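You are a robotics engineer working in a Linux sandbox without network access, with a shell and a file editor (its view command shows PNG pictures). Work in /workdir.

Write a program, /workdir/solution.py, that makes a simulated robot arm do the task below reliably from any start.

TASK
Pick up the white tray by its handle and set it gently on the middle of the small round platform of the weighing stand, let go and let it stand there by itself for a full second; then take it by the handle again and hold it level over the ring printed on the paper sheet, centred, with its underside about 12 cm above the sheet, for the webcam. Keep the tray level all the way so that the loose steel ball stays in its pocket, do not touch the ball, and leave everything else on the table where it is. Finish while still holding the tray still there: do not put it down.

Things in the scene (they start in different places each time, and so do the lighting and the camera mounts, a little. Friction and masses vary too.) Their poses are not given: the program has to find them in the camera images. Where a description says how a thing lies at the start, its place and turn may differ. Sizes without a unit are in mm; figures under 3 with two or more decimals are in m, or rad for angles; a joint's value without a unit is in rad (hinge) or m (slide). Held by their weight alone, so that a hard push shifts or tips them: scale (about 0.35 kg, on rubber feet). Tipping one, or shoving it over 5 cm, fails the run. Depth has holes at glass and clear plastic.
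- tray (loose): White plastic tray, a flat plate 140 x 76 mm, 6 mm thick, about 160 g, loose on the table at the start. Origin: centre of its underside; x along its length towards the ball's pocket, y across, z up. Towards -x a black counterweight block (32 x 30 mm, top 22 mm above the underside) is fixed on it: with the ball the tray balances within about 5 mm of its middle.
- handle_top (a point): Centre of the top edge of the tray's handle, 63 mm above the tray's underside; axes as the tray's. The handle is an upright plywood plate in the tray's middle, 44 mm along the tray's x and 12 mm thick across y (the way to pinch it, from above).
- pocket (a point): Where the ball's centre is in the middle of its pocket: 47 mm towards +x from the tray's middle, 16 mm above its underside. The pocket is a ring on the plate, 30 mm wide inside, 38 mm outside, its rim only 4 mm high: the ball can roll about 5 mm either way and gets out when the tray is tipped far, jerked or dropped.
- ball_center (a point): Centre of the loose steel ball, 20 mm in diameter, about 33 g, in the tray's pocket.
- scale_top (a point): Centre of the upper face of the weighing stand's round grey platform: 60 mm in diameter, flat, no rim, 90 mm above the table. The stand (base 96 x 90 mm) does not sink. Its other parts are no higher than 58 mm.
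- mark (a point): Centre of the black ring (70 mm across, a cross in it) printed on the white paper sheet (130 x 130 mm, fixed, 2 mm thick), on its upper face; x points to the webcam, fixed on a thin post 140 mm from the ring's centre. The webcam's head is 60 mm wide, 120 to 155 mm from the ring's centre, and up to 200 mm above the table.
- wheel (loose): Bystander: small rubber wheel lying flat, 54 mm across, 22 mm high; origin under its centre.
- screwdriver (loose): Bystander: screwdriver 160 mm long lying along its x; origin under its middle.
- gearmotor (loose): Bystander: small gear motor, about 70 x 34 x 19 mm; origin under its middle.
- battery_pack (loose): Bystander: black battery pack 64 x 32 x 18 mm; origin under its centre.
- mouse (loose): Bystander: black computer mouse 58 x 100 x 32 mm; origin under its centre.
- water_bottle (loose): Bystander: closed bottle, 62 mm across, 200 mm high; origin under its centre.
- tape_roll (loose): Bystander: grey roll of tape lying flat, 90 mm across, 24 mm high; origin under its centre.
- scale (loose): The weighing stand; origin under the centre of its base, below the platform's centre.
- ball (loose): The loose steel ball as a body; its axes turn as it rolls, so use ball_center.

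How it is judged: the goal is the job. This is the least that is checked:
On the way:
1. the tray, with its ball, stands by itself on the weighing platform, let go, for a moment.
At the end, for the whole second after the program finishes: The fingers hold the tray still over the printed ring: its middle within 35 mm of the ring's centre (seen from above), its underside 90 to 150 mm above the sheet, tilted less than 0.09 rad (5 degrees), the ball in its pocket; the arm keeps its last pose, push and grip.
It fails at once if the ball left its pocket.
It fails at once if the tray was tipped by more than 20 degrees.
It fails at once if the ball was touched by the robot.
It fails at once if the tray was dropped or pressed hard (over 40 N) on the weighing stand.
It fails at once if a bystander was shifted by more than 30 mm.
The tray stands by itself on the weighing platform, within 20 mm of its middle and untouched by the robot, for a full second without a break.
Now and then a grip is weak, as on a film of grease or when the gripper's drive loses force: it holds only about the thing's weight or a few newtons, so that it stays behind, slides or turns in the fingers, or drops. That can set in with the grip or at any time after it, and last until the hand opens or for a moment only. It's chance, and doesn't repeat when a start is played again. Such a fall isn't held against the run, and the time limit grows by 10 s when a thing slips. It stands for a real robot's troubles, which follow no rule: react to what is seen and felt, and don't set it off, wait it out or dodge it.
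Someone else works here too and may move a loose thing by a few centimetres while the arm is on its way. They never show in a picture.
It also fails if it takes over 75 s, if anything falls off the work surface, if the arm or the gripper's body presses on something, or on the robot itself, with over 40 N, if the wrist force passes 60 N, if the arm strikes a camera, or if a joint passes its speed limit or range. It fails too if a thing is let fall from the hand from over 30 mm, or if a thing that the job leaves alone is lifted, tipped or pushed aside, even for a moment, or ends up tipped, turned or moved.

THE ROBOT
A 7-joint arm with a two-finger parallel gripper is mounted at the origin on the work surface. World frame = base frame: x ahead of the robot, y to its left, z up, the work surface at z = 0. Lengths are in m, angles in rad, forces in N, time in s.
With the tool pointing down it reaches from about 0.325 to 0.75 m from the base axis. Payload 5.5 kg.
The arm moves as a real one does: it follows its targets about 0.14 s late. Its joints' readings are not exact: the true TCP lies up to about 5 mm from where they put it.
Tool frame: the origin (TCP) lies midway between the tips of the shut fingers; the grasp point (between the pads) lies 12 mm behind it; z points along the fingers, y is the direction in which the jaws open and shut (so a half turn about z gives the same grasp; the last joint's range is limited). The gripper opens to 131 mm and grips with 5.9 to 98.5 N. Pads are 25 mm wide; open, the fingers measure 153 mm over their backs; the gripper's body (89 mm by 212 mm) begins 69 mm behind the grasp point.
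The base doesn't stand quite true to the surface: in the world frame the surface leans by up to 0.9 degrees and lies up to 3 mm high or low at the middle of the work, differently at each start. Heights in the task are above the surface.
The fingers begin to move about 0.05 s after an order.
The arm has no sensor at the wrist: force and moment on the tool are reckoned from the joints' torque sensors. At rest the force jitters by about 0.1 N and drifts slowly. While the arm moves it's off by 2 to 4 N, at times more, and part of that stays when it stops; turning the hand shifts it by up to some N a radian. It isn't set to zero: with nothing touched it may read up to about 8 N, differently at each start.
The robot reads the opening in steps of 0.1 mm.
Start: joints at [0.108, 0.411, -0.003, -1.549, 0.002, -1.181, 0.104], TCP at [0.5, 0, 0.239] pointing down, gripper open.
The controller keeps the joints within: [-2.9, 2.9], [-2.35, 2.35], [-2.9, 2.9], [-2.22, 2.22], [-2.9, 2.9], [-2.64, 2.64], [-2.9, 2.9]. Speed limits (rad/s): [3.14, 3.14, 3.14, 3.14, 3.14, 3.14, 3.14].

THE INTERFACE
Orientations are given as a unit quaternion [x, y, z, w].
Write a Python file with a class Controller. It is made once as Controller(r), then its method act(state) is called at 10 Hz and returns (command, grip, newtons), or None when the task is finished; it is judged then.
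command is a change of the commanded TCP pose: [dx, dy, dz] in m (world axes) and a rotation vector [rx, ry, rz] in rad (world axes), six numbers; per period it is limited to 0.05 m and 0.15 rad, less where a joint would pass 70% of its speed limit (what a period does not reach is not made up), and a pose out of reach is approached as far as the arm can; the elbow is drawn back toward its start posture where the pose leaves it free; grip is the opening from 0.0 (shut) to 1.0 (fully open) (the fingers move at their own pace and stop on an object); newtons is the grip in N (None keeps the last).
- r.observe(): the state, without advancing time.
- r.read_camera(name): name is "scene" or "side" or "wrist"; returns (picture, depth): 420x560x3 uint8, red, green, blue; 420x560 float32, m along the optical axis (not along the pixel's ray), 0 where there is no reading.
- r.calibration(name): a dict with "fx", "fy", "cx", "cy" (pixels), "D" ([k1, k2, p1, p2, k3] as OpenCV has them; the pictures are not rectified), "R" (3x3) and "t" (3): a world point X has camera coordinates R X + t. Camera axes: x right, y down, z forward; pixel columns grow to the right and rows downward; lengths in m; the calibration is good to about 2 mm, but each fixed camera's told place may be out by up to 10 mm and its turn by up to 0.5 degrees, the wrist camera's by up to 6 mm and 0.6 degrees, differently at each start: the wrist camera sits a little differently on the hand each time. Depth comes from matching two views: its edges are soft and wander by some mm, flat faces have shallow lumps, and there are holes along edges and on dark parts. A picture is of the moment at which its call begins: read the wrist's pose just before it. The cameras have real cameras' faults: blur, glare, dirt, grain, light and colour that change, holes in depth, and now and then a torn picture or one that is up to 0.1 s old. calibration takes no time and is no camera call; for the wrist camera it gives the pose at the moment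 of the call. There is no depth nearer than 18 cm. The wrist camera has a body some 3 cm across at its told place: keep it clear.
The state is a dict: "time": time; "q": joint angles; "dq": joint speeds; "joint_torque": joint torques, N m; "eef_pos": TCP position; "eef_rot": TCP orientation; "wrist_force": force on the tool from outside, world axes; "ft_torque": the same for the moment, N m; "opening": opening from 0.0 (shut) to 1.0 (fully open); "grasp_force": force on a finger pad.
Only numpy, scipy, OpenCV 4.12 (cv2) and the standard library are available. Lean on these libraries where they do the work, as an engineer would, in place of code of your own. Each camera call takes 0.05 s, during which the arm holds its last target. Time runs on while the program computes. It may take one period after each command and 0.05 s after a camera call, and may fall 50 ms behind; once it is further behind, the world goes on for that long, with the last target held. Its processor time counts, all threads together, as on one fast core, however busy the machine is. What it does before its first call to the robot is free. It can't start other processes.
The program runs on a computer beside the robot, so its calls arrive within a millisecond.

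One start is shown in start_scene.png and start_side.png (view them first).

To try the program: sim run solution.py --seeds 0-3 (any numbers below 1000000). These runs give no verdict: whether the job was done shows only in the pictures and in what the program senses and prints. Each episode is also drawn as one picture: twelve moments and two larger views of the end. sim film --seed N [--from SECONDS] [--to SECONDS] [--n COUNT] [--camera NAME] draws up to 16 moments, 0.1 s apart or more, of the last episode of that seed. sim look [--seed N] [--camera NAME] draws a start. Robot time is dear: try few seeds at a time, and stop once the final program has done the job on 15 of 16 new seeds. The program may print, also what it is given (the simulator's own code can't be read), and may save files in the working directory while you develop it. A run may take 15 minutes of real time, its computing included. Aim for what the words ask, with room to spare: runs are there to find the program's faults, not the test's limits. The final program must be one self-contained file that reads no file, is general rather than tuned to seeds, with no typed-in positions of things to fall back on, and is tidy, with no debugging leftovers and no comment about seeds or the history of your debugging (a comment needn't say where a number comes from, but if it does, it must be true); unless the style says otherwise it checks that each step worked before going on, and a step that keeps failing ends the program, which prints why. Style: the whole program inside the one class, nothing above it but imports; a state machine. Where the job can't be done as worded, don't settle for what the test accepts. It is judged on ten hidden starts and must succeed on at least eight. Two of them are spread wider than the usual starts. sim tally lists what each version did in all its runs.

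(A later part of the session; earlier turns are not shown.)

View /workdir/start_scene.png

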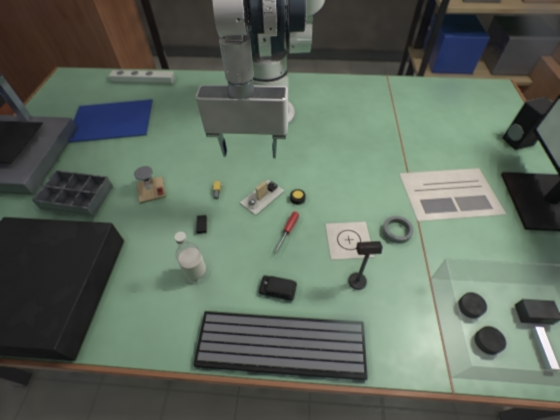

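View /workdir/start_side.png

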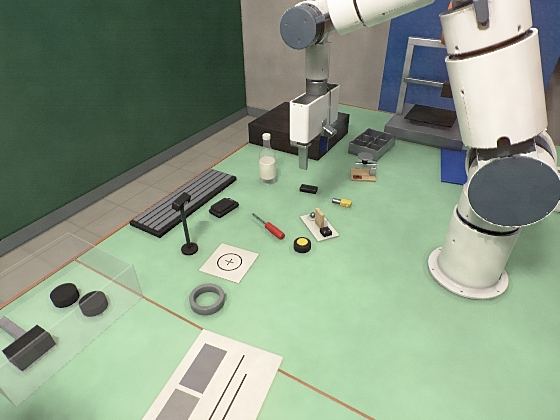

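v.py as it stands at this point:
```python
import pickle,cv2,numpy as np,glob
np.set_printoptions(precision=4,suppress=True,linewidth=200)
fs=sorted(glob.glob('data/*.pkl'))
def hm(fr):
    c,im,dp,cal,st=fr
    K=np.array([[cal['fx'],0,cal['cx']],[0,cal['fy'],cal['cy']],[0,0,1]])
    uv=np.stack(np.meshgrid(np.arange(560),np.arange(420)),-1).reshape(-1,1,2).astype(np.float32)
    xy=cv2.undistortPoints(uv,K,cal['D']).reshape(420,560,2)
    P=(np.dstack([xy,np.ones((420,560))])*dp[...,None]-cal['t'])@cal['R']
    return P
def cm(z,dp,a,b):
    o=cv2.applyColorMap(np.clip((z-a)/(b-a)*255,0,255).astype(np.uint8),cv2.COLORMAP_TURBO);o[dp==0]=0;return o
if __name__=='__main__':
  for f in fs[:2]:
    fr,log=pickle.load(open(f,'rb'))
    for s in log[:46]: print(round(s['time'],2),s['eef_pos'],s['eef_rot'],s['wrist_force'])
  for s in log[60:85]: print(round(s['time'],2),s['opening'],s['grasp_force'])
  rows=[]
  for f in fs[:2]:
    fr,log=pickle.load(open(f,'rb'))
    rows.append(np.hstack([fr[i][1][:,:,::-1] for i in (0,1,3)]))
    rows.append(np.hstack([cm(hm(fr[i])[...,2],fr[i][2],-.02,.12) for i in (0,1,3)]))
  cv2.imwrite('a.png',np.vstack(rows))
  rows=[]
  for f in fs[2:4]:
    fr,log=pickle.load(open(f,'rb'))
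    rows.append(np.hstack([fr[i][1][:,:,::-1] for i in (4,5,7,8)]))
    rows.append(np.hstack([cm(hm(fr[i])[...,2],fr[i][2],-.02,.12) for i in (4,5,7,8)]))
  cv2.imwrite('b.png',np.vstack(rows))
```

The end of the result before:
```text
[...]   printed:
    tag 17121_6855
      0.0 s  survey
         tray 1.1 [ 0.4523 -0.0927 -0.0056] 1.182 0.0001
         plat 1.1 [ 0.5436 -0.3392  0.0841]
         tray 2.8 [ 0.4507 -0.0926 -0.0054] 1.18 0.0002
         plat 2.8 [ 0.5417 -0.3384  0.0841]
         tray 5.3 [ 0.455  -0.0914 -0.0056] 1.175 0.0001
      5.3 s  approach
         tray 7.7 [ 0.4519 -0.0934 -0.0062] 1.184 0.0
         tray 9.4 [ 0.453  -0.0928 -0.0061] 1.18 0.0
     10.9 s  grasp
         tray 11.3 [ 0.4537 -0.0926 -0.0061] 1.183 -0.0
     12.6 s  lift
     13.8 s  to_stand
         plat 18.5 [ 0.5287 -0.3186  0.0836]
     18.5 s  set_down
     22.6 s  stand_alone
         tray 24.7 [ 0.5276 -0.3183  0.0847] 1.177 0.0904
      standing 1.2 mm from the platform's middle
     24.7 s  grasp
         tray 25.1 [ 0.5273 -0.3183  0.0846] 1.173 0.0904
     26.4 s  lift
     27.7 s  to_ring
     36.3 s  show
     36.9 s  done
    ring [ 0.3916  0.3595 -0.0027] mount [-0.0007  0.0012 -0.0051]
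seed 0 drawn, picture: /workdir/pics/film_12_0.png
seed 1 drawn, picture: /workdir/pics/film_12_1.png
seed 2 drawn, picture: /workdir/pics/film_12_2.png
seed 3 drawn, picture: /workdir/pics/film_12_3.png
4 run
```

```bash
cd /workdir; cat > show.py <<'E'
import sys,pickle,cv2,numpy as np,glob
from v import hm,cm
d=pickle.load(open(glob.glob(f'logs/*{sys.argv[1]}*.pkl')[0],'rb'))
print([(i,f[0],f[5],round(f[4]['time'],1)) for i,f in enumerate(d['F'])])
idx=[int(a) for a in sys.argv[2].split(',')]
lo,hi=(float(sys.argv[3]),float(sys.argv[4])) if len(sys.argv)>3 else (-.02,.12)
F=[d['F'][i] for i in idx]
cv2.imwrite(sys.argv[5] if len(sys.argv)>5 else 'a.png',np.vstack([np.hstack([f[1][:,:,::-1] for f in F]),np.hstack([cm(hm(f[:5])[...,2],f[2],lo,hi) for f in F])]))
E
python3 show.py 6851 2,3,5; python3 show.py 6854 6,7,8 -.02 .16 b.png
python3 - <<'E'
import pickle,glob,numpy as np
np.set_printoptions(precision=4,suppress=True,linewidth=200)
d=pickle.load(open(glob.glob('logs/*6854*')[0],'rb'))
H=dict(d['H'])
for n,s,tp,g,f in d['L']:
    if s['time']>11: 
        h=H.get(s['time']); print(n,round(s['time'],2),s['eef_pos'],np.round((s['eef_pos']-tp)*1e3,1),np.round(s['wrist_force'],1),round(s['opening']*131,1),round(s['grasp_force'],1),h and [round(float(v),4) for v in h.values()])
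E
```

View /workdir/a.png

View /workdir/b.png

View /workdir/pics/film_12_2.png

```text
[(0, 'scene', 'survey', 1.2), (1, 'side', 'survey', 1.2), (2, 'wrist', 'survey', 1.3), (3, 'wrist', 'survey', 2.9), (4, 'wrist', 'survey', 5.4), (5, 'wrist', 'survey', 6.5), (6, 'wrist', 'approach', 8.7), (7, 'wrist', 'approach', 9.4), (8, 'wrist', 'approach', 10.2), (9, 'wrist', 'approach', 10.9), (10, 'wrist', 'approach', 11.7), (11, 'wrist', 'failed', 11.8), (12, 'scene', 'failed', 11.8), (13, 'side', 'failed', 11.8)]
[(0, 'scene', 'survey', 1.1), (1, 'side', 'survey', 1.2), (2, 'wrist', 'survey', 1.2), (3, 'wrist', 'survey', 2.8), (4, 'wrist', 'survey', 5.3), (5, 'wrist', 'approach', 7.8), (6, 'wrist', 'approach', 9.6), (7, 'wrist', 'grasp', 11.5), (8, 'wrist', 'to_stand', 18.7), (9, 'wrist', 'stand_alone', 24.9), (10, 'wrist', 'grasp', 25.4), (11, 'wrist', 'done', 31.0), (12, 'scene', 'done', 31.1), (13, 'side', 'done', 31.1)]
grasp 11.1 [0.5155 0.2631 0.0245] [-0.5  0.6 -0.1] [-0.2 -3.2 -2.2] 80.0 0.0 None
grasp 11.2 [0.5156 0.2632 0.0241] [-0.4  0.7 -0.4] [-0.3 -3.  -2.1] 80.0 0.0 None
grasp 11.3 [0.5156 0.2632 0.024 ] [-0.3  0.7 -0.5] [-0.3 -3.  -1.9] 80.0 0.0 None
grasp 11.4 [0.5155 0.2632 0.0239] [-0.4  0.7 -0.6] [-0.3 -3.2 -1.9] 80.0 0.0 None
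grasp 11.5 [0.5155 0.2632 0.0238] [0. 0. 0.] [-0.4 -3.4 -1.9] 80.0 0.0 None
grasp 11.65 [0.5154 0.2631 0.0237] [-0.1 -0.  -0.1] [-0.4 -3.2 -1.9] 74.9 0.0 None
grasp 11.75 [0.5154 0.2631 0.0237] [-0.1 -0.1 -0.2] [-0.2 -3.2 -2. ] 54.6 0.0 None
grasp 11.85 [0.5153 0.2631 0.0236] [-0.1 -0.1 -0.2] [-0.1 -3.2 -1.9] 32.0 0.0 None
grasp 11.95 [0.5153 0.2631 0.0235] [-0.2 -0.1 -0.3] [-0.1 -3.2 -1.8] 23.0 0.0 None
grasp 12.05 [0.5153 0.2631 0.0235] [-0.2 -0.1 -0.4] [-0.  -3.3 -1.8] 19.3 0.0 None
grasp 12.15 [0.5152 0.263  0.0234] [-0.2 -0.1 -0.5] [-0.  -3.1 -1.8] 16.3 0.0 None
grasp 12.25 [0.5153 0.2631 0.0234] [-0.1 -0.1 -0.5] [ 0.3 -3.1 -2.3] 13.2 0.2 None
grasp 12.35 [0.5155 0.2632 0.0235] [ 0.  -0.  -0.4] [ 0.6 -3.1 -2.9] 11.9 35.0 None
grasp 12.45 [0.5154 0.2631 0.0234] [-0.  -0.1 -0.4] [-0.6 -3.4  0.2] 11.9 35.0 None
grasp 12.55 [0.5154 0.2631 0.0234] [-0.1 -0.1 -0.5] [-0.5 -3.2  1.9] 11.9 35.0 None
grasp 12.65 [0.5154 0.2631 0.0234] [-0.1 -0.1 -0.5] [-0.6 -3.1  2.5] 11.9 35.0 None
lift 12.75 [0.5154 0.2631 0.0234] [ 0.   0.  -0.3] [-0.6 -3.   3.2] 11.9 35.0 [0.0181, 0.0032, 0.0005, 976.0]
lift 12.95 [0.5154 0.2631 0.0231] [ 0. -0. -2.] [ 1.1 -3.  -0.4] 11.9 20.6 [0.0179, 0.0059, 0.0007, 970.0]
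lift 13.1 [0.5151 0.2629 0.023 ] [-0.3 -0.2 -4.8] [ 0.6 -3.2 -0.7] 11.9 18.6 [0.0175, 0.0041, -0.002, 978.0]
lift 13.25 [0.5148 0.263  0.0235] [-0.6 -0.1 -7.5] [-0.  -3.3 -4.3] 11.9 18.6 [0.018, -0.0005, -0.0049, 931.0]
lift 13.4 [0.5145 0.2628 0.0269] [-0.9 -0.3 -6.7] [-0.1 -3.4 -5.5] 11.9 35.0 [0.02, 0.0071, -0.0065, 964.0]
lift 13.55 [0.5142 0.2625 0.0304] [-1.2 -0.6 -4.7] [-0.7 -2.9 -5.4] 11.9 35.0 [0.02, 0.007, -0.0061, 959.0]
lift 13.7 [0.5139 0.2622 0.0331] [-1.5 -0.9 -2.3] [-0.2 -2.9 -6.1] 11.9 35.0 [0.0203, -0.0002, -0.0059, 962.0]
lift 13.85 [0.5149 0.2628 0.0351] [-0.5 -0.3 -0.3] [ 0.1 -3.  -6.2] 11.9 35.0 None
lift 13.95 [0.515  0.2629 0.0355] [-0.4 -0.2  0.1] [ 0.  -2.9 -6.5] 11.9 35.0 None
to_stand 14.05 [0.5151 0.263  0.0356] [-0.3 -0.1 -1.5] [ 0.  -2.9 -6.6] 11.9 35.0 [0.02, 0.0038, -0.007, 963.0]
to_stand 14.25 [0.5153 0.263  0.0358] [ -0.1  -0.1 -10.3] [ 0.3 -2.8 -6.7] 11.9 35.0 [0.0202, -0.0006, -0.0066, 959.0]
to_stand 14.4 [0.5151 0.263  0.0377] [ -0.3  -0.1 -26.2] [ 0.6 -2.2 -7. ] 11.9 35.0 [0.0199, 0.0087, -0.0062, 965.0]
to_stand 14.55 [0.5156 0.263  0.047 ] [  0.2  -0.1 -40.3] [ 0.8 -1.5 -7.2] 11.9 35.0 [0.0201, 0.0042, -0.005, 967.0]
to_stand 14.7 [0.5165 0.2632 0.0651] [  1.1   0.1 -45.6] [ 1.6 -1.5 -6.8] 11.9 35.0 [0.0201, 0.0041, -0.0053, 965.0]
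to_stand 14.85 [0.5171 0.2633 0.0882] [  1.7   0.2 -40.3] [ 0.2 -1.1 -6.1] 11.9 35.0 [0.0202, 0.0016, -0.0056, 964.0]
to_stand 15.0 [0.5174 0.2633 0.1113] [  2.    0.2 -26.2] [-0.3 -0.  -4.7] 11.9 35.0 [0.0202, -0.0007, -0.0057, 960.0]
to_stand 15.15 [0.5171 0.2633 0.1289] [  1.7   0.2 -10.3] [-1.9 -0.5 -4.2] 11.9 35.0 [0.0199, 0.005, -0.0037, 966.0]
to_stand 15.3 [0.5162 0.2631 0.1375] [ 0.9  0.3 -1.7] [-1.4 -0.7 -5.1] 11.9 35.0 [0.02, 0.0059, -0.0067, 957.0]
to_stand 15.45 [0.5155 0.2628 0.1391] [ 0.1  2.  -0.1] [-1.1 -0.7 -5.1] 11.9 35.0 [0.02, 0.0045, -0.0058, 963.0]
to_stand 15.6 [0.5154 0.2626 0.1393] [0.2 6.5 0.1] [-1.4 -0.2 -5.2] 11.9 35.0 [0.0202, 0.0005, -0.0047, 968.0]
to_stand 15.75 [0.5165 0.2614 0.1405] [ 1.5 13.7  1.3] [-2.  -0.3 -5.2] 11.9 35.0 [0.0201, 0.0034, -0.0049, 958.0]
to_stand 15.9 [0.5157 0.2576 0.1404] [ 0.9 22.   1.2] [-1.2  1.3 -4.1] 11.9 35.0 [0.0201, 0.0024, -0.0061, 962.0]
to_stand 16.05 [0.5145 0.2507 0.1396] [ 0.1 30.8  0.4] [-1.7  1.3 -2.9] 11.9 35.0 [0.0201, 0.0033, -0.0053, 953.0]
to_stand 16.2 [0.5149 0.2363 0.1399] [ 0.9 35.6  0.7] [-0.  -0.2 -3.5] 11.9 35.0 [0.02, 0.0056, -0.0067, 956.0]
to_stand 16.35 [0.5148 0.22   0.1399] [ 1.2 41.1  0.7] [ 0.1 -0.4 -4.4] 11.9 35.0 [0.0201, 0.0014, -0.0047, 964.0]
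to_stand 16.5 [0.5144 0.2006 0.14  ] [ 1.5 45.4  0.8] [ 1.1 -0.6 -4.6] 11.9 35.0 [0.02, 0.0035, -0.0052, 959.0]
to_stand 16.65 [0.514  0.1787 0.14  ] [ 1.6 48.2  0.8] [-0.4 -1.  -4.7] 11.9 35.0 [0.02, 0.0046, -0.004, 968.0]
to_stand 16.8 [0.5135 0.155  0.1401] [ 1.6 49.2  0.8] [-1.2 -2.2 -5.5] 11.9 35.0 [0.02, 0.006, -0.0059, 961.0]
to_stand 16.95 [0.5129 0.1304 0.1401] [ 1.6 48.4  0.9] [-1.2 -3.1 -4. ] 11.9 35.0 [0.02, 0.0034, -0.0071, 958.0]
to_stand 17.1 [0.5123 0.1058 0.1401] [ 1.5 45.5  0.9] [-1.1 -1.5 -5.2] 11.9 35.0 [0.0201, 0.0023, -0.0056, 963.0]
to_stand 17.25 [0.5117 0.0821 0.1401] [ 1.3 41.   0.9] [-1.3 -2.3 -5.5] 11.9 35.0 [0.0199, 0.006, -0.0077, 956.0]
to_stand 17.4 [0.5111 0.0603 0.14  ] [ 1.  35.   0.8] [-1.7 -1.7 -5.4] 11.9 35.0 [0.0199, 0.0066, -0.0038, 965.0]
to_stand 17.55 [0.5106 0.0414 0.1399] [ 0.8 28.1  0.7] [-1.3 -1.7 -5.9] 11.9 35.0 [0.02, 0.0041, -0.0051, 958.0]
to_stand 17.7 [0.5101 0.0257 0.1398] [ 0.5 20.8  0.6] [-0.6 -1.9 -5.3] 11.9 35.0 [0.0201, 0.0014, -0.0072, 962.0]
to_stand 17.85 [0.5098 0.0137 0.1397] [ 0.3 13.5  0.5] [-1.5 -1.6 -4.6] 11.9 35.0 [0.02, 0.0029, -0.0047, 959.0]
to_stand 18.0 [0.5097 0.0055 0.1397] [0.2 7.4 0.5] [-1.1 -1.2 -4.9] 11.9 35.0 [0.0201, 0.0017, -0.0067, 957.0]
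to_stand 18.15 [0.5095 0.0006 0.1397] [0.  2.7 0.5] [-1.  -1.  -4.3] 11.9 35.0 [0.0202, -0.0005, -0.0047, 964.0]
to_stand 18.3 [ 0.5096 -0.0013  0.1397] [0.1 0.9 0.4] [-0.9 -0.2 -3.7] 11.9 35.0 None
to_stand 18.4 [ 0.5096 -0.0015  0.1397] [0.1 0.7 0.4] [-0.8  0.3 -3.7] 11.9 35.0 None
to_stand 18.5 [ 0.5095 -0.0017  0.1397] [0.1 0.4 0.4] [-1.   0.3 -3.7] 11.9 35.0 None
to_stand 18.6 [ 0.5095 -0.0019  0.1397] [0.  0.3 0.5] [-0.9  0.3 -3.8] 11.9 35.0 None
set_down 18.7 [ 0.5094 -0.002   0.1397] [0.2 0.3 0. ] [-0.9  0.2 -3.7] 11.9 35.0 [0.0201, 0.0025, -0.0043, 961.0]
set_down 18.9 [ 0.5093 -0.0022  0.1397] [1.4 2.  0.3] [-0.9  0.5 -3.8] 11.9 35.0 [0.0201, 0.0005, -0.0057, 960.0]
set_down 19.05 [ 0.509  -0.0026  0.1396] [3.8 5.9 0.9] [-0.9  0.5 -3.8] 11.9 35.0 [0.0201, 0.0014, -0.0051, 960.0]
set_down 19.2 [ 0.508  -0.0041  0.1393] [ 7.3 11.1  1.5] [-0.6  0.9 -3.9] 11.9 35.0 [0.0201, 0.0031, -0.0059, 963.0]
set_down 19.35 [ 0.5054 -0.0082  0.1387] [10.6 16.   2.2] [ 0.1  0.8 -3.8] 11.9 35.0 [0.02, 0.0033, -0.0041, 962.0]
set_down 19.5 [ 0.5008 -0.0159  0.1379] [13.  18.9  2.9] [ 0.6  0.5 -4.6] 11.9 35.0 [0.0202, 0.0015, -0.0044, 959.0]
set_down 19.65 [ 0.4949 -0.0247  0.1366] [14.3 21.   3.2] [-1.1  0.2 -4.2] 11.9 35.0 [0.0199, 0.0049, -0.0071, 972.0]
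set_down 19.8 [ 0.488  -0.0351  0.1352] [14.3 21.1  3.3] [-0.4 -0.4 -4.4] 11.9 35.0 [0.0201, 0.0022, -0.0055, 958.0]
set_down 19.95 [ 0.4808 -0.0459  0.1336] [13.1 19.2  3. ] [ 0.3 -0.1 -5.5] 11.9 35.0 [0.0201, 0.0011, -0.004, 966.0]
set_down 20.1 [ 0.4739 -0.0563  0.1321] [10.7 15.7  2.5] [-1.4 -1.  -6. ] 11.9 35.0 [0.02, 0.0027, -0.0058, 964.0]
set_down 20.25 [ 0.468  -0.0651  0.1308] [ 7.6 11.1  1.8] [-1.2 -0.9 -6.4] 11.9 35.0 [0.02, 0.0048, -0.0068, 960.0]
set_down 20.4 [ 0.4636 -0.0718  0.1298] [4.3 6.2 1. ] [-1.1 -1.1 -6.3] 11.9 35.0 [0.0201, 0.0017, -0.005, 959.0]
set_down 20.55 [ 0.4607 -0.076   0.1291] [1.7 2.4 0.4] [-0.7 -1.4 -6.3] 11.9 35.0 [0.0201, 0.0018, -0.0047, 962.0]
set_down 20.7 [ 0.4595 -0.0779  0.1288] [0.5 0.5 0.4] [-0.5 -1.1 -6.1] 11.9 35.0 [0.02, 0.0029, -0.0056, 966.0]
set_down 20.85 [ 0.4593 -0.0782  0.1287] [0.2 0.2 1.9] [-0.6 -1.  -6.2] 11.9 35.0 [0.0201, -0.0003, -0.0063, 949.0]
set_down 21.0 [ 0.4594 -0.0783  0.1286] [0.4 0.1 4.7] [-0.6 -0.8 -6. ] 11.9 35.0 [0.0201, 0.0025, -0.0052, 958.0]
set_down 21.15 [ 0.4599 -0.0783  0.1281] [0.8 0.1 7.7] [-0.9 -0.8 -6. ] 11.9 35.0 [0.0202, -0.0001, -0.0061, 959.0]
set_down 21.3 [ 0.4605 -0.0783  0.1265] [1.5 0.  9. ] [-1.2 -0.9 -5.5] 11.9 35.0 [0.02, 0.0031, -0.005, 946.0]
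set_down 21.45 [ 0.4594 -0.0786  0.1216] [ 0.4 -0.2  5.6] [-1.1 -1.2 -5.5] 11.9 35.0 [0.0201, 0.0027, -0.0053, 953.0]
set_down 21.6 [ 0.4591 -0.0786  0.118 ] [ 0.  -0.2  2.3] [-1.  -1.5 -5. ] 11.9 35.0 [0.0199, 0.0058, -0.0068, 967.0]
set_down 21.75 [ 0.4591 -0.0785  0.1162] [ 0.  -0.2  0.6] [-1.  -1.5 -4.6] 11.9 35.0 None
set_down 21.85 [ 0.4591 -0.0785  0.1159] [ 0.1 -0.1  0.2] [-0.8 -1.8 -4.6] 11.9 35.0 None
set_down 21.95 [ 0.4592 -0.0785  0.1158] [ 0.2 -0.1  0.1] [-0.7 -2.  -4.7] 11.9 35.0 None
set_down 22.05 [ 0.4592 -0.0785  0.1157] [ 0.2 -0.1  0.6] [-0.6 -2.1 -4.7] 11.9 35.0 None
set_down 22.15 [ 0.4591 -0.0786  0.1157] [ 0.1 -0.2  1.2] [-0.8 -1.7 -4.5] 11.9 35.0 None
set_down 22.25 [ 0.4592 -0.079   0.1154] [ 0.2 -0.6  1.5] [-0.8 -1.6 -4.4] 11.9 35.0 None
set_down 22.35 [ 0.4589 -0.0789  0.1146] [-0.1 -0.5  1.4] [-0.7 -1.6 -4.6] 11.9 35.0 None
set_down 22.45 [ 0.4589 -0.0789  0.114 ] [-0.1 -0.5  1.3] [-0.7 -2.1 -4.5] 11.9 35.0 None
set_down 22.55 [ 0.459  -0.0789  0.1134] [-0.  -0.5  1.3] [-0.7 -2.4 -4.7] 11.9 35.0 None
set_down 22.65 [ 0.459  -0.0788  0.1128] [ 0.  -0.4  1.3] [-1.  -2.4 -4.7] 11.9 35.0 None
set_down 22.75 [ 0.459  -0.0788  0.1122] [ 0.  -0.4  1.3] [-0.9 -2.6 -4.4] 11.9 35.0 None
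stand_alone 22.85 [ 0.4591 -0.0789  0.1118] [ 0.1 -0.5  0.9] [-2.  -1.9  0.4] 11.9 35.0 None
stand_alone 22.95 [ 0.4591 -0.079   0.1117] [ 0.1 -0.6  0.8] [-3.1  0.1  7.2] 12.0 8.0 None
stand_alone 23.05 [ 0.4591 -0.079   0.1117] [ 0.1 -0.6  0.8] [-3.8  0.5  9.2] 12.0 8.0 None
stand_alone 23.15 [ 0.4591 -0.079   0.1117] [ 0.1 -0.6  0.8] [-3.8  0.6  9.4] 12.0 8.0 None
stand_alone 23.25 [ 0.4593 -0.0793  0.1112] [ 0.3 -0.9  0.3] [-0.8 -1.8 -2.3] 13.2 0.0 None
stand_alone 23.35 [ 0.4595 -0.0793  0.1111] [ 0.5 -0.9  0.2] [-0.9 -1.7 -2. ] 16.4 0.0 None
stand_alone 23.45 [ 0.4592 -0.0791  0.1109] [ 0.1 -0.8  0. ] [-1.2 -2.2 -2. ] 22.1 0.0 None
stand_alone 23.55 [ 0.4591 -0.0788  0.1108] [ 0.1 -0.4 -0. ] [-1.3 -2.4 -2.1] 30.6 0.0 None
stand_alone 23.65 [ 0.4591 -0.0786  0.1108] [ 0.1 -0.2 -0. ] [-1.2 -2.2 -2.1] 38.9 0.0 None
stand_alone 23.75 [ 0.4592 -0.0785  0.1108] [ 0.1 -0.2 -0. ] [-1.3 -2.6 -2. ] 39.9 0.0 None
stand_alone 23.85 [ 0.4591 -0.0782  0.1108] [ 0.1  0.1 -0.1] [-1.4 -2.7 -1.9] 40.0 0.0 None
stand_alone 23.95 [ 0.4591 -0.0783  0.1108] [ 0.1  0.1 -0.1] [-1.3 -2.4 -1.7] 40.0 0.0 None
stand_alone 24.05 [ 0.459  -0.0787  0.1109] [ 0.  -0.3  0. ] [-1.2 -2.3 -1.8] 40.0 0.0 None
stand_alone 24.15 [ 0.459  -0.0786  0.1109] [-0.  -0.3  0. ] [-1.2 -2.2 -1.8] 40.0 0.0 None
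stand_alone 24.25 [ 0.459  -0.0786  0.1109] [-0.  -0.3  0. ] [-1.1 -2.1 -1.9] 40.0 0.0 None
stand_alone 24.35 [ 0.459  -0.0787  0.1108] [-0.  -0.3 -0. ] [-1.1 -2.4 -1.6] 40.0 0.0 None
stand_alone 24.45 [ 0.4588 -0.0786  0.1105] [-0.2 -0.3 -0.3] [-1.1 -2.3 -1.8] 40.0 0.0 None
stand_alone 24.55 [ 0.4588 -0.0784  0.1105] [-0.2 -0.  -0.4] [-1.  -2.3 -1.8] 40.0 0.0 None
stand_alone 24.65 [ 0.4588 -0.0784  0.1105] [-0.2  0.  -0.4] [-1.1 -2.6 -1.6] 40.0 0.0 None
stand_alone 24.75 [ 0.4588 -0.0782  0.1105] [-0.2  0.2 -0.4] [-1.3 -2.5 -1.8] 40.0 0.0 None
stand_alone 24.85 [ 0.4588 -0.0782  0.1105] [-0.2  0.2 -0.4] [-1.3 -2.7 -1.7] 40.0 0.0 None
grasp 24.95 [ 0.4588 -0.0782  0.1105] [-0.2  0.2 -0.4] [-1.1 -2.6 -1.6] 40.0 0.0 None
grasp 25.1 [ 0.4587 -0.0787  0.1106] [-0.3 -0.3 -0.3] [-1.1 -2.4 -2. ] 40.0 0.0 None
grasp 25.2 [ 0.4587 -0.0786  0.1106] [-0.3 -0.3 -0.3] [-1.1 -2.4 -2.2] 40.0 0.0 None
grasp 25.3 [ 0.4587 -0.0786  0.1106] [-0.3 -0.2 -0.3] [-1.1 -2.3 -2.4] 40.0 0.0 None
grasp 25.4 [ 0.4587 -0.0786  0.1106] [0. 0. 0.] [-1.1 -2.4 -2.3] 40.0 0.0 None
grasp 25.55 [ 0.4587 -0.0786  0.1106] [-0.  0. -0.] [-1.3 -2.4 -2.2] 34.9 0.0 None
grasp 25.65 [ 0.4587 -0.0786  0.1106] [ 0.  0. -0.] [-1.2 -2.4 -2.2] 25.4 0.0 None
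grasp 25.75 [ 0.4584 -0.0786  0.1106] [-0.2  0.  -0. ] [-1.3 -2.4 -2.4] 24.1 0.0 None
grasp 25.85 [ 0.4585 -0.0785  0.1106] [-0.2  0.1 -0. ] [-1.2 -2.5 -2.4] 22.2 0.0 None
grasp 25.95 [ 0.4585 -0.0784  0.1106] [-0.2  0.3 -0. ] [-1.  -2.5 -2.4] 19.3 0.0 None
grasp 26.05 [ 0.4588 -0.0784  0.1107] [0.1 0.3 0.1] [-0.9 -2.6 -2.4] 16.3 0.0 None
grasp 26.15 [ 0.4591 -0.0784  0.1108] [0.4 0.3 0.2] [-1.  -2.8 -2.6] 13.2 0.0 None
grasp 26.25 [ 0.459  -0.0784  0.1108] [0.4 0.3 0.2] [-1.3 -2.8 -2.6] 11.9 35.0 None
grasp 26.35 [ 0.459  -0.0784  0.1108] [0.4 0.3 0.2] [-1.4 -2.8 -2.3] 11.9 35.0 None
grasp 26.45 [ 0.459  -0.0784  0.1108] [0.3 0.3 0.2] [-1.5 -2.9 -2. ] 11.9 35.0 None
grasp 26.55 [ 0.459  -0.0783  0.1108] [0.3 0.3 0.2] [-1.5 -3.6 -2.1] 11.9 35.0 None
lift 26.65 [ 0.459  -0.0784  0.1108] [ 0.  -0.  -0.3] [-1.6 -3.8 -2.1] 11.9 35.0 [0.0191, 0.0028, -0.004, 961.0]
lift 26.85 [ 0.459  -0.0783  0.1108] [-0.   0.  -1.7] [-1.5 -3.9 -2. ] 11.9 35.0 [0.019, 0.0079, -0.0042, 958.0]
lift 27.0 [ 0.4588 -0.0785  0.1109] [-0.3 -0.1 -4.3] [-1.3 -3.1 -5.2] 11.9 35.0 [0.0191, 0.0038, -0.0035, 955.0]
lift 27.15 [ 0.4582 -0.0784  0.1112] [-0.8 -0.  -7.2] [-0.9 -3.4 -5.4] 11.9 35.0 [0.0189, 0.0092, -0.005, 948.0]
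lift 27.3 [ 0.4579 -0.0783  0.1132] [-1.1  0.1 -7.9] [-1.3 -3.3 -5.6] 11.9 35.0 [0.0192, 0.0012, -0.0052, 963.0]
lift 27.45 [ 0.4589 -0.078   0.1176] [-0.2  0.4 -5. ] [-1.5 -3.6 -5.5] 11.9 35.0 [0.0191, 0.0052, -0.0034, 962.0]
lift 27.6 [ 0.4591 -0.0778  0.1207] [ 0.   0.5 -2.1] [-1.6 -3.6 -5.6] 11.9 35.0 [0.0192, 0.0025, -0.0044, 962.0]
lift 27.75 [ 0.4591 -0.0777  0.1222] [ 0.   0.6 -0.6] [-1.2 -2.9 -5.4] 11.9 35.0 None
lift 27.85 [ 0.459  -0.0779  0.1226] [-0.1  0.4 -0.2] [-1.5 -3.1 -5.5] 11.9 35.0 None
to_ring 27.95 [ 0.459  -0.0782  0.1227] [-0.   0.2 -2.1] [-1.5 -3.  -5.4] 11.9 35.0 [0.0192, 0.0039, -0.0046, 964.0]
to_ring 28.15 [ 0.4589 -0.0783  0.1229] [-0.1  0.1 -9.5] [-1.  -2.7 -5.6] 11.9 35.0 [0.0189, 0.0091, -0.0047, 961.0]
to_ring 28.3 [ 0.4589 -0.0783  0.1251] [ -0.2   0.  -15. ] [-1.1 -3.  -6.2] 11.9 35.0 [0.0192, 0.0032, -0.0062, 959.0]
to_ring 28.45 [ 0.4595 -0.0784  0.1324] [ 0.4 -0.1 -9.6] [-0.3 -3.  -5.7] 11.9 35.0 [0.0192, 0.0036, -0.005, 953.0]
to_ring 28.6 [ 0.4598 -0.0786  0.14  ] [ 0.6  0.5 -2.1] [-0.2 -2.9 -5.1] 11.9 35.0 [0.0192, 0.0031, -0.0053, 961.0]
to_ring 28.75 [ 0.4592 -0.0786  0.1421] [-0.8  4.9 -0. ] [ 0.3 -3.1 -5.2] 11.9 35.0 [0.0191, 0.0067, -0.003, 960.0]
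to_ring 28.9 [ 0.4593 -0.0787  0.1423] [-2.5 14.7  0.3] [-0.  -3.  -5.2] 11.9 35.0 [0.0191, 0.0054, -0.0048, 958.0]
to_ring 29.05 [ 0.4607 -0.0828  0.1437] [-3.9 26.   1.6] [-0.8 -1.7 -5. ] 11.9 35.0 [0.0191, 0.005, -0.0042, 960.0]
to_ring 29.2 [ 0.4626 -0.0948  0.145 ] [-5.6 33.7  2.9] [-1.  -2.6 -3.9] 11.9 35.0 [0.0191, 0.0054, -0.0056, 958.0]
to_ring 29.35 [ 0.4639 -0.111   0.1434] [-8.3 39.7  1.4] [-2.9 -1.  -4.8] 11.9 35.0 [0.0191, 0.0071, -0.0038, 967.0]
to_ring 29.5 [ 0.4675 -0.1296  0.1426] [-8.8 43.3  0.5] [-3.3 -1.9 -3.5] 11.9 35.0 [0.0191, 0.0065, -0.0055, 940.0]
to_ring 29.65 [ 0.4712 -0.1515  0.1423] [-8.7 41.2  0.3] [-3.1 -1.8 -4.5] 11.9 35.0 [0.0191, 0.0068, -0.0045, 959.0]
to_ring 29.8 [ 0.475  -0.1734  0.1421] [-7.7 34.7  0. ] [-3.6 -2.3 -4.4] 11.9 35.0 [0.0192, 0.0017, -0.0039, 963.0]
to_ring 29.95 [ 0.4787 -0.1928  0.1419] [-5.9 25.1 -0.2] [-3.3 -2.6 -4.8] 11.9 35.0 [0.0189, 0.0092, -0.0068, 958.0]
to_ring 30.1 [ 0.4819 -0.2078  0.1418] [-3.4 14.5 -0.2] [-2.1 -2.3 -5.3] 11.9 35.0 [0.019, 0.0075, -0.0051, 958.0]
to_ring 30.25 [ 0.484  -0.2174  0.1419] [-1.5  5.6 -0.2] [-1.9 -1.2 -4.5] 11.9 35.0 [0.0191, 0.0082, -0.0047, 959.0]
show 30.4 [ 0.4851 -0.2217  0.142 ] [-0.3  1.3 -0.1] [-1.7 -1.  -4.5] 11.9 35.0 None
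show 30.5 [ 0.4854 -0.2224  0.1421] [0.  0.6 0. ] [-1.7 -0.6 -4.4] 11.9 35.0 [0.0191, 0.0072, -0.0047, 964.0]
show 30.65 [ 0.4855 -0.2226  0.142 ] [ 0.1  0.4 -0. ] [-1.9 -0.6 -4.5] 11.9 35.0 [0.019, 0.0076, -0.0039, 962.0]
show 30.8 [ 0.4856 -0.2229  0.142 ] [ 0.2  0.2 -0.1] [-1.7 -0.6 -4.5] 11.9 35.0 [0.0193, 0.0022, -0.0048, 956.0]
done 30.95 [ 0.4857 -0.2231  0.1419] [ 0.3 -0.  -0.2] [-1.7 -0.8 -4.6] 11.9 35.0 [0.0192, 0.0038, -0.0042, 961.0]
```

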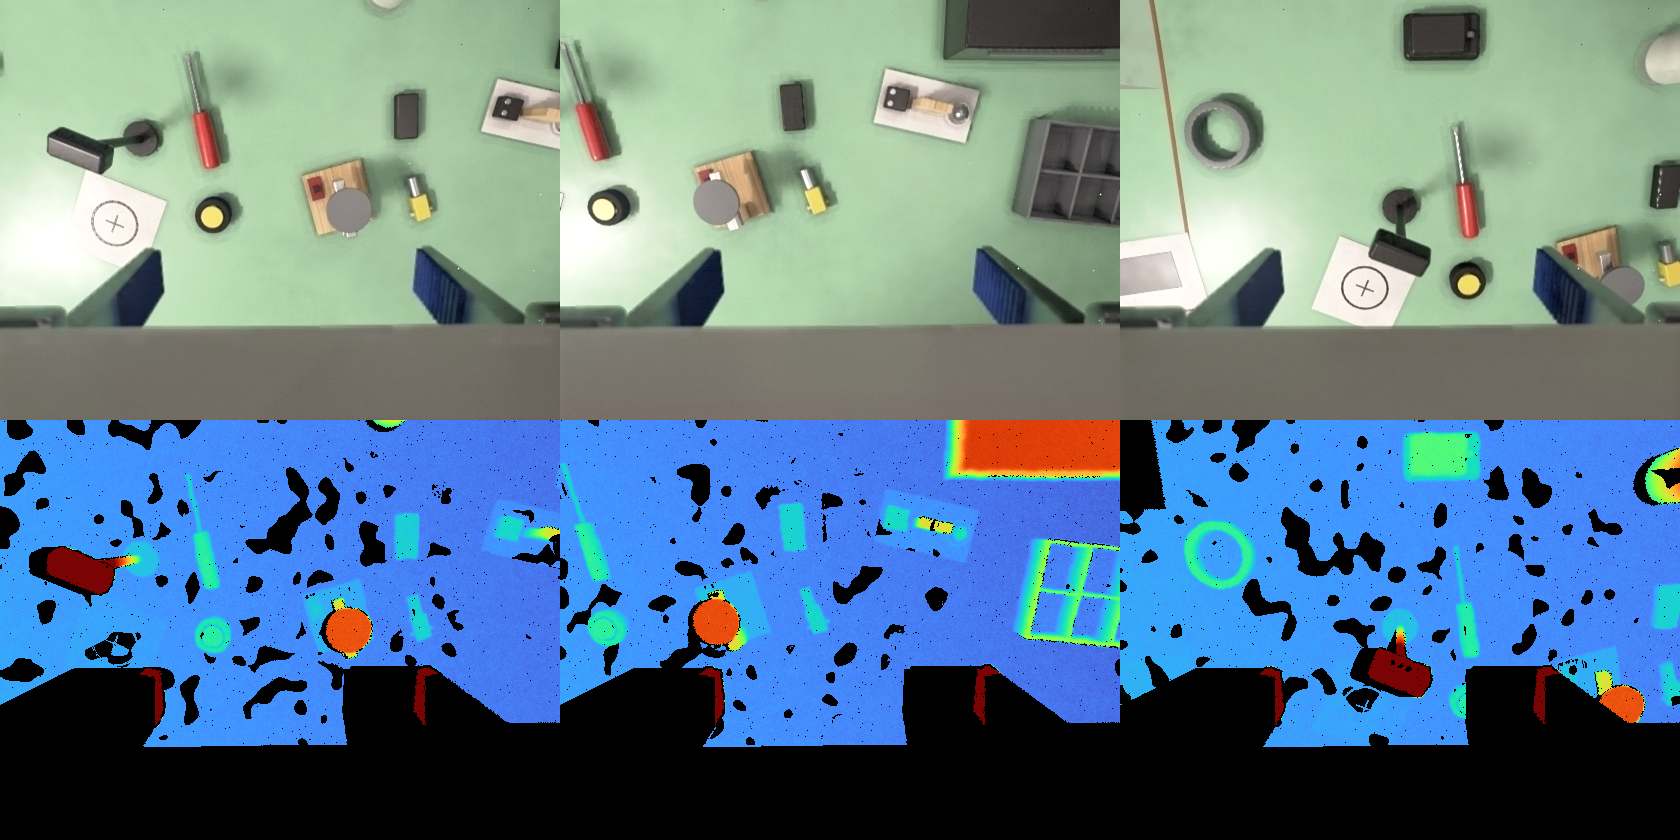

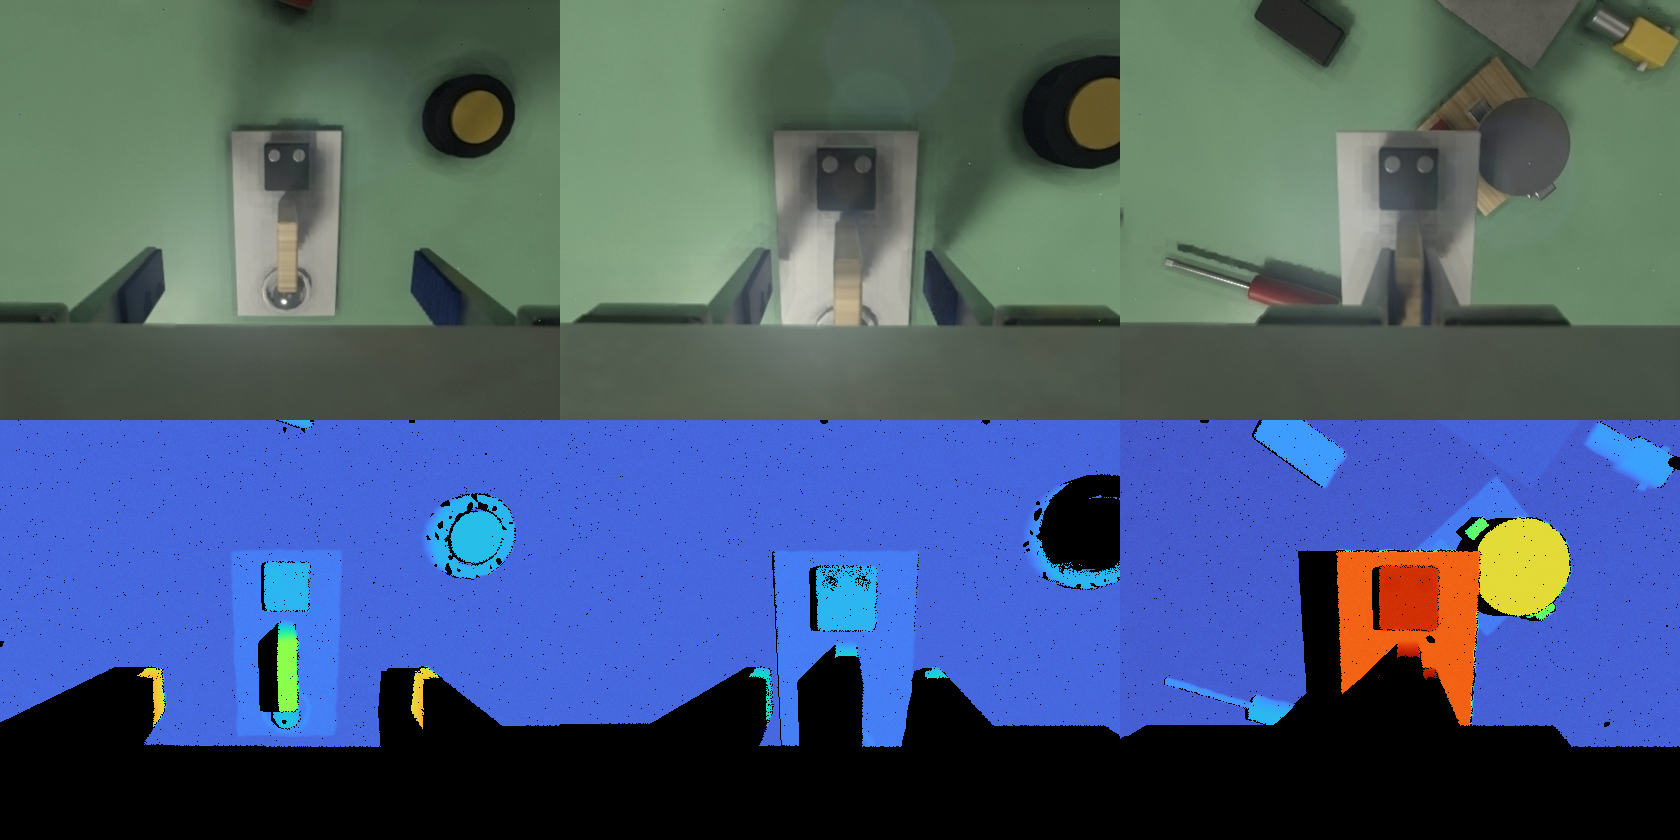

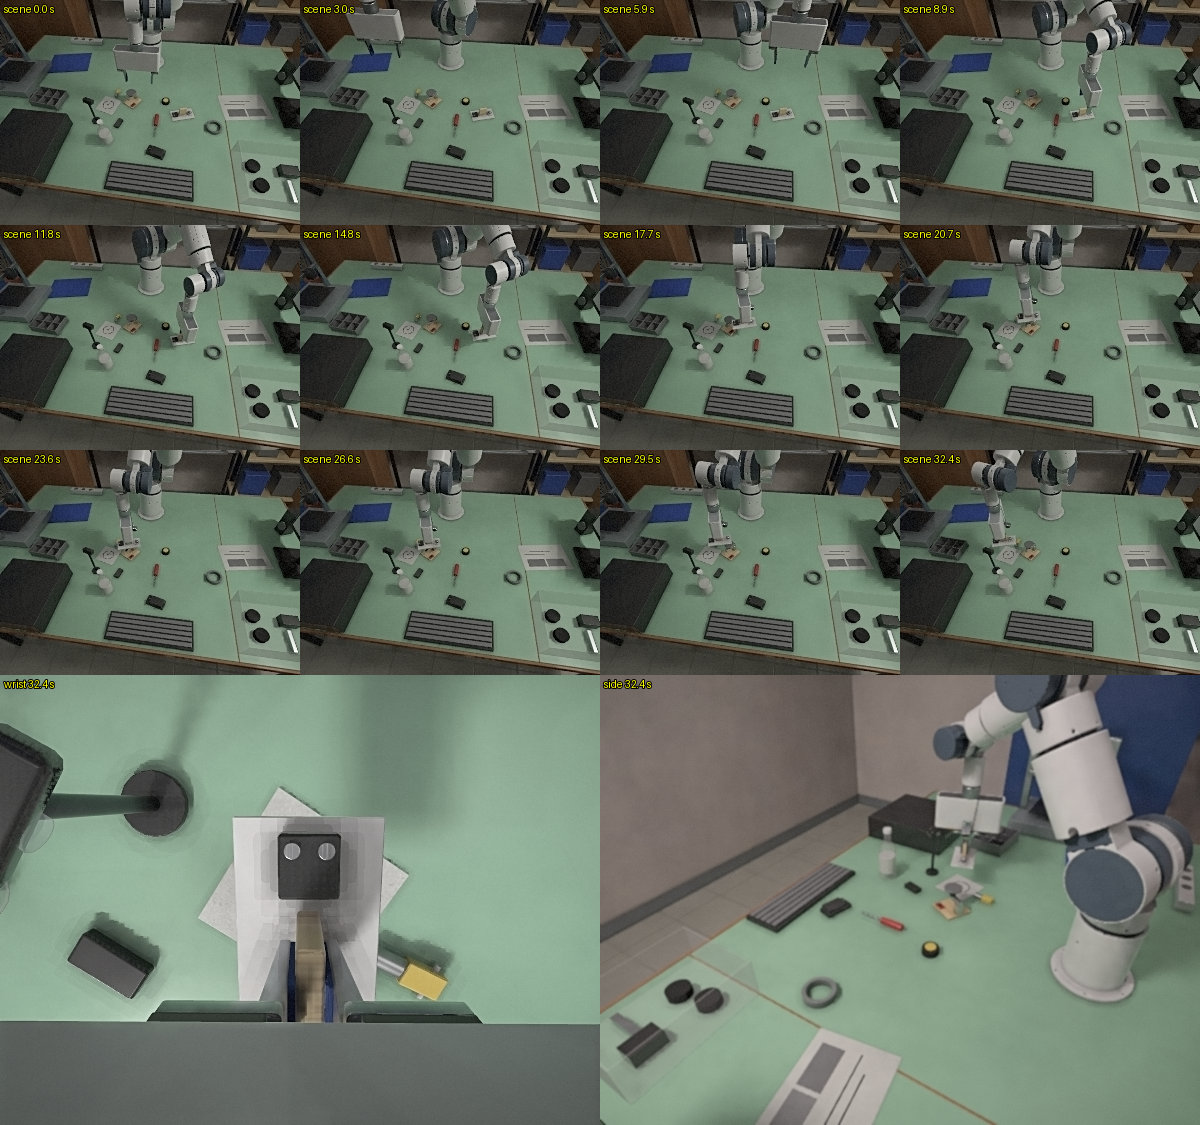

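```bash
cd /workdir; python3 - <<'E'
import pickle,glob,numpy as np,cv2
from v import hm
np.set_printoptions(precision=4,suppress=True,linewidth=200)
ims=[]
for f in sorted(glob.glob('logs/*')):
    d=pickle.load(open(f,'rb')); H=dict(d['H']); m=d['map']
    print(f,'box',np.median(m[55:65,15:25]),'max',m.max())
    print([ (round(s['time'],1),round(s['grasp_force']),round(H[s['time']]['depth']*1e3,1)) for n,s,tp,g,fo in d['L'] if n=='lift' and H.get(s['time'])])
    o=cv2.resize(cv2.applyColorMap(np.clip(m/.22*255,0,255).astype(np.uint8),cv2.COLORMAP_TURBO),None,fx=6,fy=6,interpolation=0)
    for n,s,*_ in d['L']:
        if n.startswith('to_'): p=(s['eef_pos'][:2]-[.15,-.7])*600; cv2.circle(o,(int(p[1]),int(p[0])),2,(255,255,255))
    ims.append(o)
cv2.imwrite('a.png',np.vstack([np.hstack(ims[:2]),np.hstack(ims[2:4])]))
E
```

View /workdir/a.png

```text
logs/17121_6851.pkl box 0.10311721572262553 max 0.24999840779153876
[]
logs/17121_6852.pkl box 0.10363313373301966 max 0.24996748096591173
[(12.9, 35, np.float64(19.0)), (13.1, 35, np.float64(19.0)), (13.2, 35, np.float64(19.1)), (13.4, 35, np.float64(18.9)), (13.6, 35, np.float64(19.1)), (13.7, 35, np.float64(19.0)), (13.8, 35, np.float64(18.8)), (29.1, 35, np.float64(18.1)), (29.3, 35, np.float64(18.2)), (29.4, 35, np.float64(18.1)), (29.6, 35, np.float64(18.2)), (29.8, 35, np.float64(17.9)), (29.9, 35, np.float64(18.3)), (30.1, 35, np.float64(18.3))]
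logs/17121_6854.pkl box 0.10286662463990054 max 0.24995709484837947
[(12.8, 35, np.float64(18.1)), (12.9, 21, np.float64(17.9)), (13.1, 19, np.float64(17.5)), (13.2, 19, np.float64(18.0)), (13.4, 35, np.float64(20.0)), (13.6, 35, np.float64(20.0)), (13.7, 35, np.float64(20.3)), (26.6, 35, np.float64(19.1)), (26.9, 35, np.float64(19.0)), (27.0, 35, np.float64(19.1)), (27.1, 35, np.float64(18.9)), (27.3, 35, np.float64(19.2)), (27.4, 35, np.float64(19.1)), (27.6, 35, np.float64(19.2))]
logs/17121_6855.pkl box 0.10319384223766075 max 0.249994189473325
[(12.6, 35, np.float64(19.0)), (12.8, 35, np.float64(19.0)), (12.9, 35, np.float64(18.9)), (13.1, 35, np.float64(19.1)), (13.2, 35, np.float64(19.1)), (13.3, 35, np.float64(18.8)), (13.5, 35, np.float64(19.0)), (26.4, 35, np.float64(17.8)), (26.6, 35, np.float64(17.8)), (26.8, 35, np.float64(17.9)), (26.9, 35, np.float64(18.0)), (27.1, 35, np.float64(18.0)), (27.2, 35, np.float64(18.0)), (27.4, 35, np.float64(17.9))]
```

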